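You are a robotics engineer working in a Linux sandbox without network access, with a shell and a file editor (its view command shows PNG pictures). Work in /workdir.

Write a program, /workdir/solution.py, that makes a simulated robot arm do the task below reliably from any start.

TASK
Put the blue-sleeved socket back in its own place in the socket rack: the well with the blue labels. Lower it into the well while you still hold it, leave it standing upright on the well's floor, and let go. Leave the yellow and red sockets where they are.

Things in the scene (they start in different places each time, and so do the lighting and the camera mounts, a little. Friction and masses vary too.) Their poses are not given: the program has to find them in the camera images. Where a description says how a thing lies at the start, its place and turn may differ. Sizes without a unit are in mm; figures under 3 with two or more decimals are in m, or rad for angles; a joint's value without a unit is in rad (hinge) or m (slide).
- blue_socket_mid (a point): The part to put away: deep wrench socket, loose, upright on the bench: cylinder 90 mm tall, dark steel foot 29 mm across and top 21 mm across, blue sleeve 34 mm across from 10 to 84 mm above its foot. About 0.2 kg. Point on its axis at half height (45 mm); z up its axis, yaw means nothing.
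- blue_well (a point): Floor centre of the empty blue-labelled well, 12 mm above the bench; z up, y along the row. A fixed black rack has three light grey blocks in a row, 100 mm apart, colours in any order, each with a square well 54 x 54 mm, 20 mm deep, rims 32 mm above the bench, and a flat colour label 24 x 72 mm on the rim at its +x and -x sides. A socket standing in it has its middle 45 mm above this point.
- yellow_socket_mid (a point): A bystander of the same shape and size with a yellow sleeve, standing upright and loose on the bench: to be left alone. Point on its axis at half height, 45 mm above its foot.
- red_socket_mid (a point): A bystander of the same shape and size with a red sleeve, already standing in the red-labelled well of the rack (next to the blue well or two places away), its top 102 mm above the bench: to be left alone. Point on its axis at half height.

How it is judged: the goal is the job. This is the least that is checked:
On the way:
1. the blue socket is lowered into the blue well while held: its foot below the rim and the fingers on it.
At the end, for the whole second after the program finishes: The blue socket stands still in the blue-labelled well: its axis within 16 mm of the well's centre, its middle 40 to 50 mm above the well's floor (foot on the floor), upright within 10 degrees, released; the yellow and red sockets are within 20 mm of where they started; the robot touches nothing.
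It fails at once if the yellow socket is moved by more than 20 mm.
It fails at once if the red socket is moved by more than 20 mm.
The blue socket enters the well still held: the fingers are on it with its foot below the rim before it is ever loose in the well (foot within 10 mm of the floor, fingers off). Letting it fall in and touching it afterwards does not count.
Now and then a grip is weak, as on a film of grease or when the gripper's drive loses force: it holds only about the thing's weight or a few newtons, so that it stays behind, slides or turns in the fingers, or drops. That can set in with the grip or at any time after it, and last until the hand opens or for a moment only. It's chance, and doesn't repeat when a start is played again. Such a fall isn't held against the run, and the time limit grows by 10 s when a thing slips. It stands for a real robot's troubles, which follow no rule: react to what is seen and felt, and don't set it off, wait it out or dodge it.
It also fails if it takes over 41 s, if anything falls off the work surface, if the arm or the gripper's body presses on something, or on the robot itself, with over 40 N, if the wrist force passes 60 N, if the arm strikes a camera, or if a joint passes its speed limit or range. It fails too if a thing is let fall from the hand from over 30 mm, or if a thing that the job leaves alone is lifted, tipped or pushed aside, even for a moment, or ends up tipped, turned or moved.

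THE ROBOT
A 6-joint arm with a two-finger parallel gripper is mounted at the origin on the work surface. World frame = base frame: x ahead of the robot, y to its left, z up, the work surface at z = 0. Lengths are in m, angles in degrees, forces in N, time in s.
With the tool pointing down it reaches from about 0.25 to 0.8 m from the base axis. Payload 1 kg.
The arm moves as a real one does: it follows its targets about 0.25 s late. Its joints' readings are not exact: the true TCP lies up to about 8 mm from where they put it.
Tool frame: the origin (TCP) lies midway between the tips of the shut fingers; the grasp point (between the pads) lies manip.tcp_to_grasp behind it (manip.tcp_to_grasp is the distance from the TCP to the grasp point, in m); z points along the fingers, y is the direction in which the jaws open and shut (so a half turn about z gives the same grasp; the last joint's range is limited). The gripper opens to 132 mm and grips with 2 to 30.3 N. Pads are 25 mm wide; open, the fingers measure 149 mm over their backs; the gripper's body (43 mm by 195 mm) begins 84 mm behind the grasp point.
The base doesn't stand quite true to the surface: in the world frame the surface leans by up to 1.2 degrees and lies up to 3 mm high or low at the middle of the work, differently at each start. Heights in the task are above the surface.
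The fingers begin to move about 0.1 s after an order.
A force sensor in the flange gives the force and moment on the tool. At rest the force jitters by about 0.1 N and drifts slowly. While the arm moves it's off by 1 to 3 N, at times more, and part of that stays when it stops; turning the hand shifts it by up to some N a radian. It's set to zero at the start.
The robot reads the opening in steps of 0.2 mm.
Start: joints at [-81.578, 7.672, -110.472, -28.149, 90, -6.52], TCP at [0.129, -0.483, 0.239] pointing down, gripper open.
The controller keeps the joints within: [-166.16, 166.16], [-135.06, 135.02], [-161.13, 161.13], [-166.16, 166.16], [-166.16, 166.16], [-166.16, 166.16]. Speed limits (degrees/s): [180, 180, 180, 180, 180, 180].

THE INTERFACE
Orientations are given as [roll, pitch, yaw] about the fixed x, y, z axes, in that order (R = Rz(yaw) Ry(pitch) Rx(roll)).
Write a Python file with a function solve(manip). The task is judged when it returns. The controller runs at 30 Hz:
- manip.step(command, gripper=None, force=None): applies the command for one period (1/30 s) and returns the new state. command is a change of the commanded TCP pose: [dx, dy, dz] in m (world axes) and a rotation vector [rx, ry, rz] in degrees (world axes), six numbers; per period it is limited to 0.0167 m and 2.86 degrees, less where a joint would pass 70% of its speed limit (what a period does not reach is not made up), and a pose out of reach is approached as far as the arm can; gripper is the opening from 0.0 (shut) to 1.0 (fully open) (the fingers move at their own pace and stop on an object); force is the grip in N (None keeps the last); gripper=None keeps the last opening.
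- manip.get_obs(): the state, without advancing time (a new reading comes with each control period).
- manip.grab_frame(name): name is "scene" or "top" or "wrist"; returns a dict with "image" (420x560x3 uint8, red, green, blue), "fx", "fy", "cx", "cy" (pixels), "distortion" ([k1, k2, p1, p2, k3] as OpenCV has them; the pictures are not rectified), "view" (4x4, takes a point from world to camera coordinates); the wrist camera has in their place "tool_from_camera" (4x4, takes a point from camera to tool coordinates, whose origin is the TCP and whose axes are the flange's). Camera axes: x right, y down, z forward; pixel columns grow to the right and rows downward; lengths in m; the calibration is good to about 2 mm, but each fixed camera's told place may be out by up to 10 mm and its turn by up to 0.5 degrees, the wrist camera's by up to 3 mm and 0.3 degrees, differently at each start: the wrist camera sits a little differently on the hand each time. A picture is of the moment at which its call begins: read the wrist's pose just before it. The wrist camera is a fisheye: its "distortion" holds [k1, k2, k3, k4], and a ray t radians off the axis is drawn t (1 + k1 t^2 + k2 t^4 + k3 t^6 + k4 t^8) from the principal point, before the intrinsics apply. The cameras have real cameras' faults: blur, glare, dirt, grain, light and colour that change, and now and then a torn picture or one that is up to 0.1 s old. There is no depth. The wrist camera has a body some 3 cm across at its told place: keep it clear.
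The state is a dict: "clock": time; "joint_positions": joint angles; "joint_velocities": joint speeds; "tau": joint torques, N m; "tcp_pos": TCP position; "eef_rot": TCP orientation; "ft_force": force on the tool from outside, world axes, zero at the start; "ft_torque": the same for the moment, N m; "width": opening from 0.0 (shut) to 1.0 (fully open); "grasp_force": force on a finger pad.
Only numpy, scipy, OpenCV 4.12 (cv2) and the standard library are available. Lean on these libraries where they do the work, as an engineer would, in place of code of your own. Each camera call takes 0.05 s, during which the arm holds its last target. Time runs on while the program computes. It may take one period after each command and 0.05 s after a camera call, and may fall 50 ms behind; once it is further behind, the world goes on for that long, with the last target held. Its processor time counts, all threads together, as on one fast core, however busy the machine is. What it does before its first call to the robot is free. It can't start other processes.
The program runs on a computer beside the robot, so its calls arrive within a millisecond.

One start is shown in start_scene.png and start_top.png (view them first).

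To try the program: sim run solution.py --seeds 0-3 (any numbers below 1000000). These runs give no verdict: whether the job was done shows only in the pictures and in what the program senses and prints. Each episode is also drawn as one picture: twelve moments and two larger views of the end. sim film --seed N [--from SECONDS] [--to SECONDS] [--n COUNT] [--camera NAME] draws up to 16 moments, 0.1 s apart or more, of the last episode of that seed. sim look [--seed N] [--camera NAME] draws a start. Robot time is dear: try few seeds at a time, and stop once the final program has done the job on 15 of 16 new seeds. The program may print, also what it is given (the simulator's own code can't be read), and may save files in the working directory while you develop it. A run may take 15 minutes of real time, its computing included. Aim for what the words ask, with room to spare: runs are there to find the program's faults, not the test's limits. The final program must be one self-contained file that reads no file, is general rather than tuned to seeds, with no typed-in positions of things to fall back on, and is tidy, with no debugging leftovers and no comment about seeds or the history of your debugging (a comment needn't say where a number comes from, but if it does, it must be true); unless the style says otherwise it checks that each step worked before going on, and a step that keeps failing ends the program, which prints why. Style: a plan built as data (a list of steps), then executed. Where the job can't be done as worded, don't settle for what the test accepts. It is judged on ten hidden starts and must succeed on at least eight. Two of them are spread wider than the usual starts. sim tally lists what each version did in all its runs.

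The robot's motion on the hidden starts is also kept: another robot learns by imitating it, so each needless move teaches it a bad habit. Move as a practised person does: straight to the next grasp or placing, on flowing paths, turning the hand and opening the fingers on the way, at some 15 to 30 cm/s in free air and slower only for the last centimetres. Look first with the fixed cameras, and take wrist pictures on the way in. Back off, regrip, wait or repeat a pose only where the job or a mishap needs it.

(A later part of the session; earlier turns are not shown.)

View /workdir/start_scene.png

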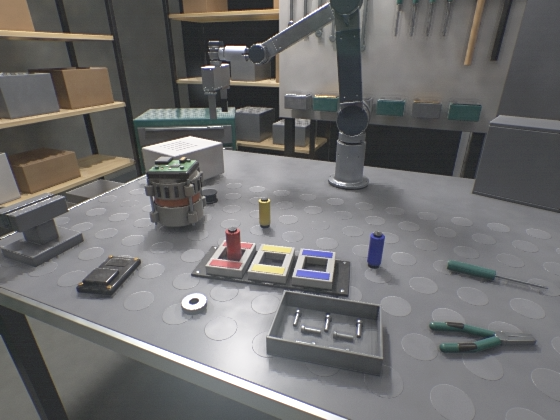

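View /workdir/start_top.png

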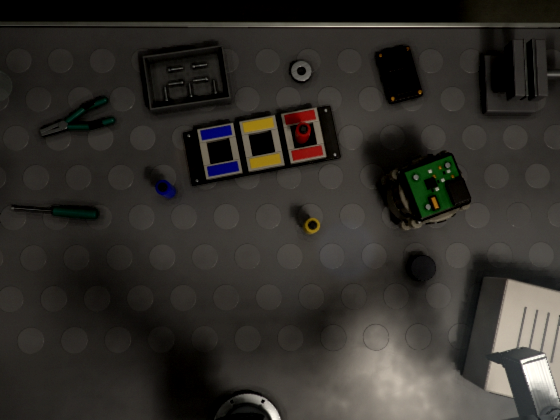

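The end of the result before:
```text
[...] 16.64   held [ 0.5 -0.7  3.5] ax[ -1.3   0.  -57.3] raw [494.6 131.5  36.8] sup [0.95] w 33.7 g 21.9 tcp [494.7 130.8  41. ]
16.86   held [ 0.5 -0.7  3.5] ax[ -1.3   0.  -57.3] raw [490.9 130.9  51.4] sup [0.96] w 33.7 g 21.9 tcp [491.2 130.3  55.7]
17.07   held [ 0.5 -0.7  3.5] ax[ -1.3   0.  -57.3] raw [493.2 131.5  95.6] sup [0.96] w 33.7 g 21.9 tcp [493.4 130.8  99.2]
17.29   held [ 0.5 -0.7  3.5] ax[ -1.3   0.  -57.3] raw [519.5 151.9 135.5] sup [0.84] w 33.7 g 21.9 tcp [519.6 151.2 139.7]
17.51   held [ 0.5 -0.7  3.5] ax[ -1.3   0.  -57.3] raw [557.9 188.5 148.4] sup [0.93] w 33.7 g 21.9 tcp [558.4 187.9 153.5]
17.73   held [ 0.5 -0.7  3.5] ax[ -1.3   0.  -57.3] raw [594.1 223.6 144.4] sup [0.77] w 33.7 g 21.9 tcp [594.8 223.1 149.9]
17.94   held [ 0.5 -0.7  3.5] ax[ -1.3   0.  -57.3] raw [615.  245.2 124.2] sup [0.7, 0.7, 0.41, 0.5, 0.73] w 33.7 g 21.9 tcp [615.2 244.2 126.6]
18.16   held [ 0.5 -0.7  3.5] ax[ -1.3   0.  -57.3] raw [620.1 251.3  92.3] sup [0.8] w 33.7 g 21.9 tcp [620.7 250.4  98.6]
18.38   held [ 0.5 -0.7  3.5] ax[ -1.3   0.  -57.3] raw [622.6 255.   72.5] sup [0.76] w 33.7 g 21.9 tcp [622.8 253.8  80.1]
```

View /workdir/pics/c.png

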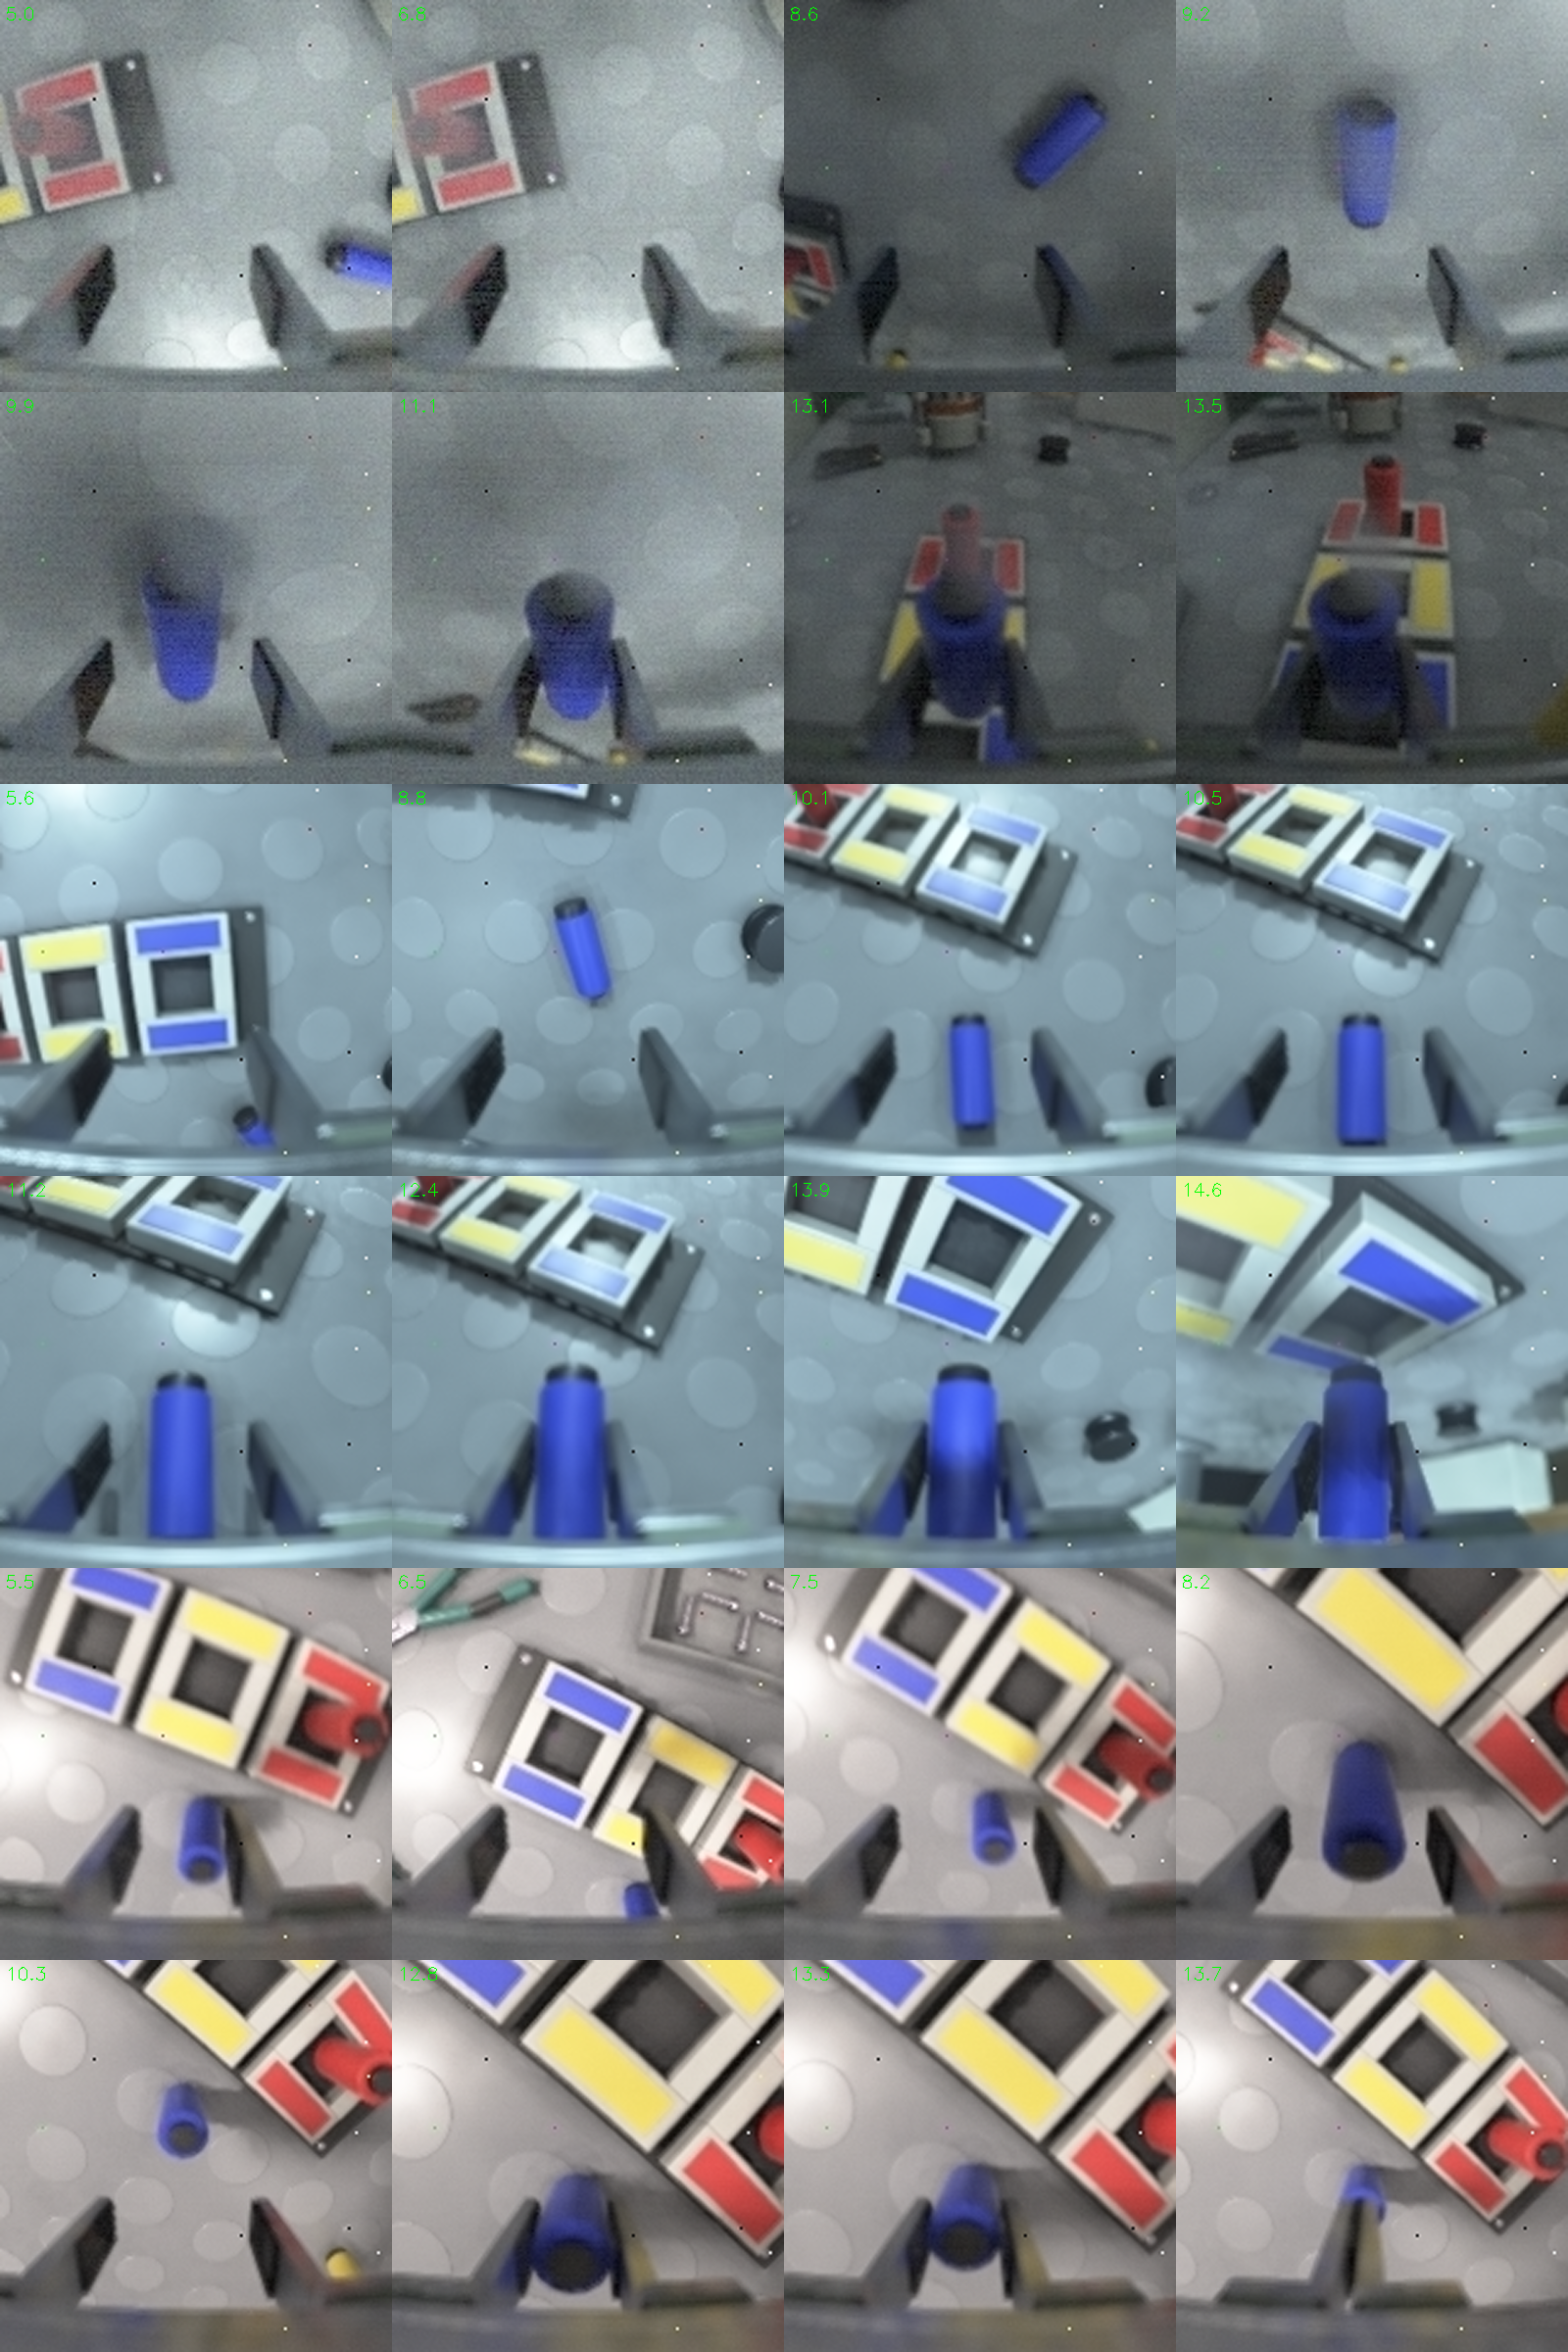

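```bash
cd /workdir; cat > t8.py <<'E'
import pickle,sys,numpy as np
np.set_printoptions(precision=1,suppress=True,linewidth=200)
S,F=pickle.load(open(f'r/{sys.argv[1]}.pkl','rb'))
p=F[0][1]['tcp_pos']+np.cumsum([s[0][:3] for s in S],0)
for a,b,k in eval(sys.argv[2]):
  for i,(c,g,o) in enumerate(S):
    if a<o['clock']<b and i%k==0: print(f"{o['clock']:.2f}",p[i]*1e3,o['tcp_pos']*1e3,o['ft_force'],f"{o['width']*132:.1f} {o['grasp_force']:.1f}",o['joint_positions'].round())
  print()
E
python3 t8.py 064837_5837 "[(4,5.1,3),(8.2,9.2,2),(11.7,13.5,2),(18.2,19.6,2)]"
```

```text
4.04 [499.5 128.7  35.3] [502.2 130.9  59.9] [-0.7 -4.1  1.1] 70.0 0.0 [   8.   32. -118.  -60.   90.   -6.]
4.14 [499.5 128.7  35.3] [501.5 130.8  50.4] [-1.9 -3.7 -0.5] 70.0 0.0 [   8.   33. -118.  -62.   90.   -6.]
4.24 [499.5 128.7  35.3] [500.  130.6  42.6] [-0.9 -3.4 -0. ] 70.0 0.0 [   8.   34. -118.  -63.   90.   -6.]
4.34 [499.5 128.7  35.3] [499.5 130.5  39.1] [-1.2 -3.3  0.8] 70.0 0.0 [   8.   35. -118.  -63.   90.   -6.]
4.44 [499.5 128.7  35.3] [499.5 130.3  37.7] [-1.3 -3.3  0.5] 61.8 0.0 [   8.   35. -118.  -63.   90.   -6.]
4.54 [499.5 128.7  35.3] [499.6 129.7  37. ] [-1.4 -3.2  0.4] 39.9 0.0 [   8.   35. -118.  -64.   90.   -6.]
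4.64 [499.5 128.7  35.3] [500.  129.3  37. ] [-1.8 -3.2  3.3] 33.7 22.0 [   8.   35. -118.  -64.   90.   -6.]
4.79 [499.5 128.7  46.4] [500.2 129.   36.9] [-1.9 -2.8  5.3] 33.7 22.0 [   8.   35. -118.  -64.   90.   -6.]
4.94 [499.5 128.7  61.6] [497.3 128.2  38. ] [-2.1 -3.  -3.7] 33.7 21.9 [   8.   34. -118.  -62.   90.   -6.]
5.04 [499.5 128.7  98.9] [496.8 127.9  46.3] [-0.4 -2.3 -4.3] 33.7 21.9 [   8.   33. -119.  -61.   90.   -6.]

8.31 [480.2 118.    4.7] [482.7 120.2  30.7] [ 0.3 -3.   0.4] 70.0 0.0 [  11.   35. -110.  -42.   82.  -23.]
8.38 [480.2 117.9   2.7] [482.5 119.5  24.2] [ 0.5 -3.9 -0.1] 70.0 0.0 [  11.   36. -111.  -43.   82.  -23.]
8.49 [480.2 117.9   1. ] [481.9 118.5  14. ] [ 0.5 -2.9  0.2] 70.0 0.0 [  11.   37. -111.  -44.   81.  -23.]
8.56 [480.2 117.9  -1.9] [481.3 118.1   9.6] [ 0.7 -2.3  0.2] 70.0 0.0 [  11.   38. -111.  -45.   81.  -23.]
8.62 [480.2 117.9  -3.5] [481.1 117.9   6.3] [ 0.2 -2.9  0.6] 70.0 0.0 [  11.   38. -111.  -45.   81.  -23.]
8.74 [480.2 117.9  -6.5] [481.4 117.8   2.7] [-14.4  -6.7  36.7] 70.0 18.2 [  11.   39. -111.  -46.   81.  -24.]
8.81 [480.2 117.9   2.7] [481.6 117.9   2.6] [-22.2  -8.4  45.9] 70.2 22.5 [  11.   39. -111.  -46.   81.  -24.]
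8.88 [480.2 117.9   3.5] [481.6 117.9   2.6] [-22.   -8.1  46.8] 70.2 22.9 [  11.   39. -111.  -46.   81.  -24.]
8.94 [480.2 117.9   7.4] [481.6 117.9   2.6] [-21.4  -8.1  44.3] 70.2 21.8 [  11.   39. -111.  -46.   81.  -24.]
9.01 [480.2 117.9  14.4] [481.5 117.8   3. ] [-10.5  -5.3  23.4] 70.2 11.4 [  11.   39. -111.  -46.   81.  -24.]
9.07 [480.2 117.9  24.5] [481.  117.7   3.7] [ 0.9 -2.5  1.5] 70.0 0.4 [  11.   39. -111.  -46.   81.  -23.]
9.14 [480.2 117.9  37.7] [479.7 117.3   5.9] [ 0.3 -3.3  0.1] 70.0 0.0 [  11.   38. -111.  -45.   81.  -23.]

11.76 [496.6 130.2  38.2] [500.  133.3  72.9] [-1.8 -4.5 -0.1] 70.0 0.0 [   9.   29. -117.  -56.   89.  -27.]
11.88 [496.6 129.7  34.5] [500.  133.3  61.3] [-0.6 -5.   0.7] 70.0 0.0 [   9.   31. -117.  -58.   89.  -27.]
11.94 [496.6 129.7  34.5] [499.2 132.6  55.4] [-0.6 -3.9  0. ] 70.0 0.0 [   9.   32. -118.  -59.   89.  -27.]
12.01 [496.6 129.7  34.5] [498.3 131.7  50.4] [-0.7 -3.9  0.1] 70.0 0.0 [   9.   33. -118.  -60.   89.  -27.]
12.07 [496.6 129.7  34.5] [497.7 130.9  46.9] [-0.9 -3.7 -0.4] 70.0 0.0 [   9.   33. -118.  -60.   89.  -27.]
12.14 [496.6 129.7  34.5] [497.4 130.3  44.8] [-1.1 -4.1  0.5] 70.0 0.0 [   9.   33. -118.  -60.   89.  -27.]
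12.21 [496.6 129.7  34.5] [497.4 130.   43.6] [-0.6 -4.2  0.3] 70.0 0.0 [   9.   34. -118.  -61.   89.  -27.]
12.28 [496.6 129.7  34.5] [497.3 129.7  42.9] [-0.8 -4.3  0.4] 70.0 0.0 [   9.   34. -118.  -61.   89.  -27.]
12.34 [496.6 129.7  34.5] [497.2 129.6  42.4] [-1.  -4.2  0.2] 70.0 0.0 [   9.   34. -118.  -61.   89.  -27.]
12.41 [496.6 129.7  34.5] [497.1 129.5  42. ] [-1.  -4.4  0.4] 70.0 0.0 [   9.   34. -118.  -61.   89.  -27.]
12.47 [496.6 129.7  34.5] [497.  129.4  41.8] [-0.9 -4.1  0.4] 70.0 0.0 [   9.   34. -118.  -61.   89.  -27.]
12.54 [496.6 129.7  34.5] [496.9 129.4  41.6] [-0.8 -4.2 -0.1] 70.0 0.0 [   9.   34. -118.  -61.   89.  -27.]
12.61 [496.6 129.7  34.5] [496.8 129.4  41.4] [-1.  -3.9  0.1] 67.2 0.0 [   9.   34. -118.  -61.   89.  -27.]
12.68 [496.6 129.7  34.5] [496.8 129.4  41.3] [-1.  -4.2  0.4] 55.0 0.0 [   9.   34. -118.  -61.   89.  -27.]
12.74 [496.6 129.7  34.5] [496.8 129.4  41.3] [-1.  -3.9  0.4] 39.9 0.0 [   9.   34. -118.  -61.   89.  -27.]
12.81 [496.6 129.7  34.5] [496.8 129.5  41.3] [-1.5 -4.4  1.8] 33.7 21.9 [   9.   34. -118.  -61.   89.  -27.]
12.93 [496.6 129.7  35.3] [496.8 129.5  41.3] [-1.2 -4.2  1.8] 33.7 21.9 [   9.   34. -118.  -61.   89.  -27.]
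12.99 [496.6 129.7  45.5] [496.8 129.5  41.3] [-1.2 -4.4  0.4] 33.9 10.2 [   9.   34. -118.  -61.   89.  -27.]
13.06 [496.6 129.7  54.9] [496.6 129.5  41.3] [ 0.1 -4.6  0.7] 33.9 8.0 [   9.   34. -118.  -61.   89.  -27.]
13.18 [496.6 129.7  77.2] [494.8 129.2  46.2] [-0.9 -4.5 -1.7] 33.9 7.9 [   9.   33. -118.  -59.   89.  -27.]
13.24 [496.6 129.7  98.2] [494.4 129.1  52.4] [-0.3 -4.4 -1.9] 33.9 7.9 [   9.   32. -118.  -58.   89.  -27.]
13.36 [498.  131.1 116.8] [492.6 128.9  71.7] [-0.9 -3.8 -1.7] 33.7 7.9 [   9.   29. -118.  -55.   89.  -27.]
13.43 [512.6 145.7 141.1] [494.2 129.2  86.5] [-1.2 -1.2 -0.4] 19.9 4.5 [   9.   27. -117.  -52.   89.  -27.]
13.49 [512.6 145.7 141.1] [496.  129.5 100.3] [-1.5 -5.2 -0.2] 4.8 0.0 [   9.   25. -116.  -50.   89.  -27.]

18.27 [622.3 254.5  62.5] [621.9 252.6  86.8] [-1.1 -3.9 -2.6] 33.7 21.9 [ 18.  45. -82. -34.  89. -25.]
18.34 [622.3 254.4  60.8] [622.5 253.5  82. ] [-1.  -4.  -2.2] 33.7 21.9 [ 18.  46. -82. -35.  89. -25.]
18.46 [622.3 254.2  59.1] [623.6 254.3  75.8] [-0.2 -4.1 -2.5] 33.7 21.9 [ 18.  46. -82. -36.  89. -25.]
18.52 [622.3 253.9  56.1] [624.  254.5  73.2] [-0.  -4.5 -2.5] 33.7 21.9 [ 18.  47. -82. -36.  89. -25.]
18.59 [622.3 253.9  54.4] [623.8 254.4  70.6] [-0.1 -4.1 -2.5] 33.7 21.9 [ 18.  47. -82. -37.  89. -25.]
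18.66 [622.3 253.9  52.7] [623.3 254.2  67.8] [-0.9 -4.7 -2.6] 33.7 21.9 [ 18.  47. -82. -37.  89. -25.]
18.73 [622.3 253.8  51.1] [622.9 254.1  65.2] [-0.5 -4.5 -2.3] 33.7 21.9 [ 18.  47. -82. -37.  89. -25.]
18.79 [622.3 253.8  49.4] [622.6 254.   63. ] [-0.  -4.4 -2.4] 33.7 21.9 [ 18.  48. -82. -37.  89. -25.]
18.86 [622.3 253.8  49. ] [622.5 254.   61. ] [-0.7 -4.2 -2.3] 33.7 21.9 [ 18.  48. -82. -38.  89. -25.]
18.93 [622.3 253.8  49. ] [622.4 253.9  59.2] [-0.5 -4.  -2.3] 33.7 21.9 [ 18.  48. -82. -38.  89. -25.]
18.99 [622.3 253.8  49. ] [622.3 253.9  57.8] [-0.8 -4.6 -2.6] 33.7 21.9 [ 18.  48. -82. -38.  89. -25.]
19.06 [622.3 253.8  49. ] [622.2 253.9  56.9] [-1.  -4.1 -2.3] 33.7 21.9 [ 18.  48. -82. -38.  89. -25.]
19.12 [622.3 253.8  56.6] [622.2 253.9  56.4] [-0.7 -4.4 -2.4] 33.7 21.9 [ 18.  48. -82. -38.  89. -25.]
19.19 [622.3 253.8  56.6] [622.2 253.9  56.3] [-1.  -4.2 -2.3] 33.7 21.9 [ 18.  48. -82. -38.  89. -25.]
19.26 [622.3 253.8  56.6] [622.3 253.9  56.5] [-0.5 -4.7  1. ] 36.5 0.0 [ 18.  48. -82. -38.  89. -25.]
19.32 [622.3 253.8  56.6] [621.7 253.7  56.8] [-0.4 -4.2  0.3] 48.6 0.0 [ 18.  48. -82. -38.  89. -25.]
19.39 [622.3 253.8  57.4] [621.5 253.6  58.1] [-0.4 -4.4  0.1] 63.0 0.0 [ 18.  48. -82. -38.  89. -25.]
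19.51 [622.3 253.8  67.7] [621.6 253.7  60.7] [-0.6 -4.6 -0.2] 69.4 0.0 [ 18.  48. -82. -38.  89. -25.]
19.57 [622.3 253.8  77. ] [621.3 253.6  62. ] [-0.1 -4.3 -0.3] 69.8 0.0 [ 18.  47. -82. -37.  89. -25.]
```

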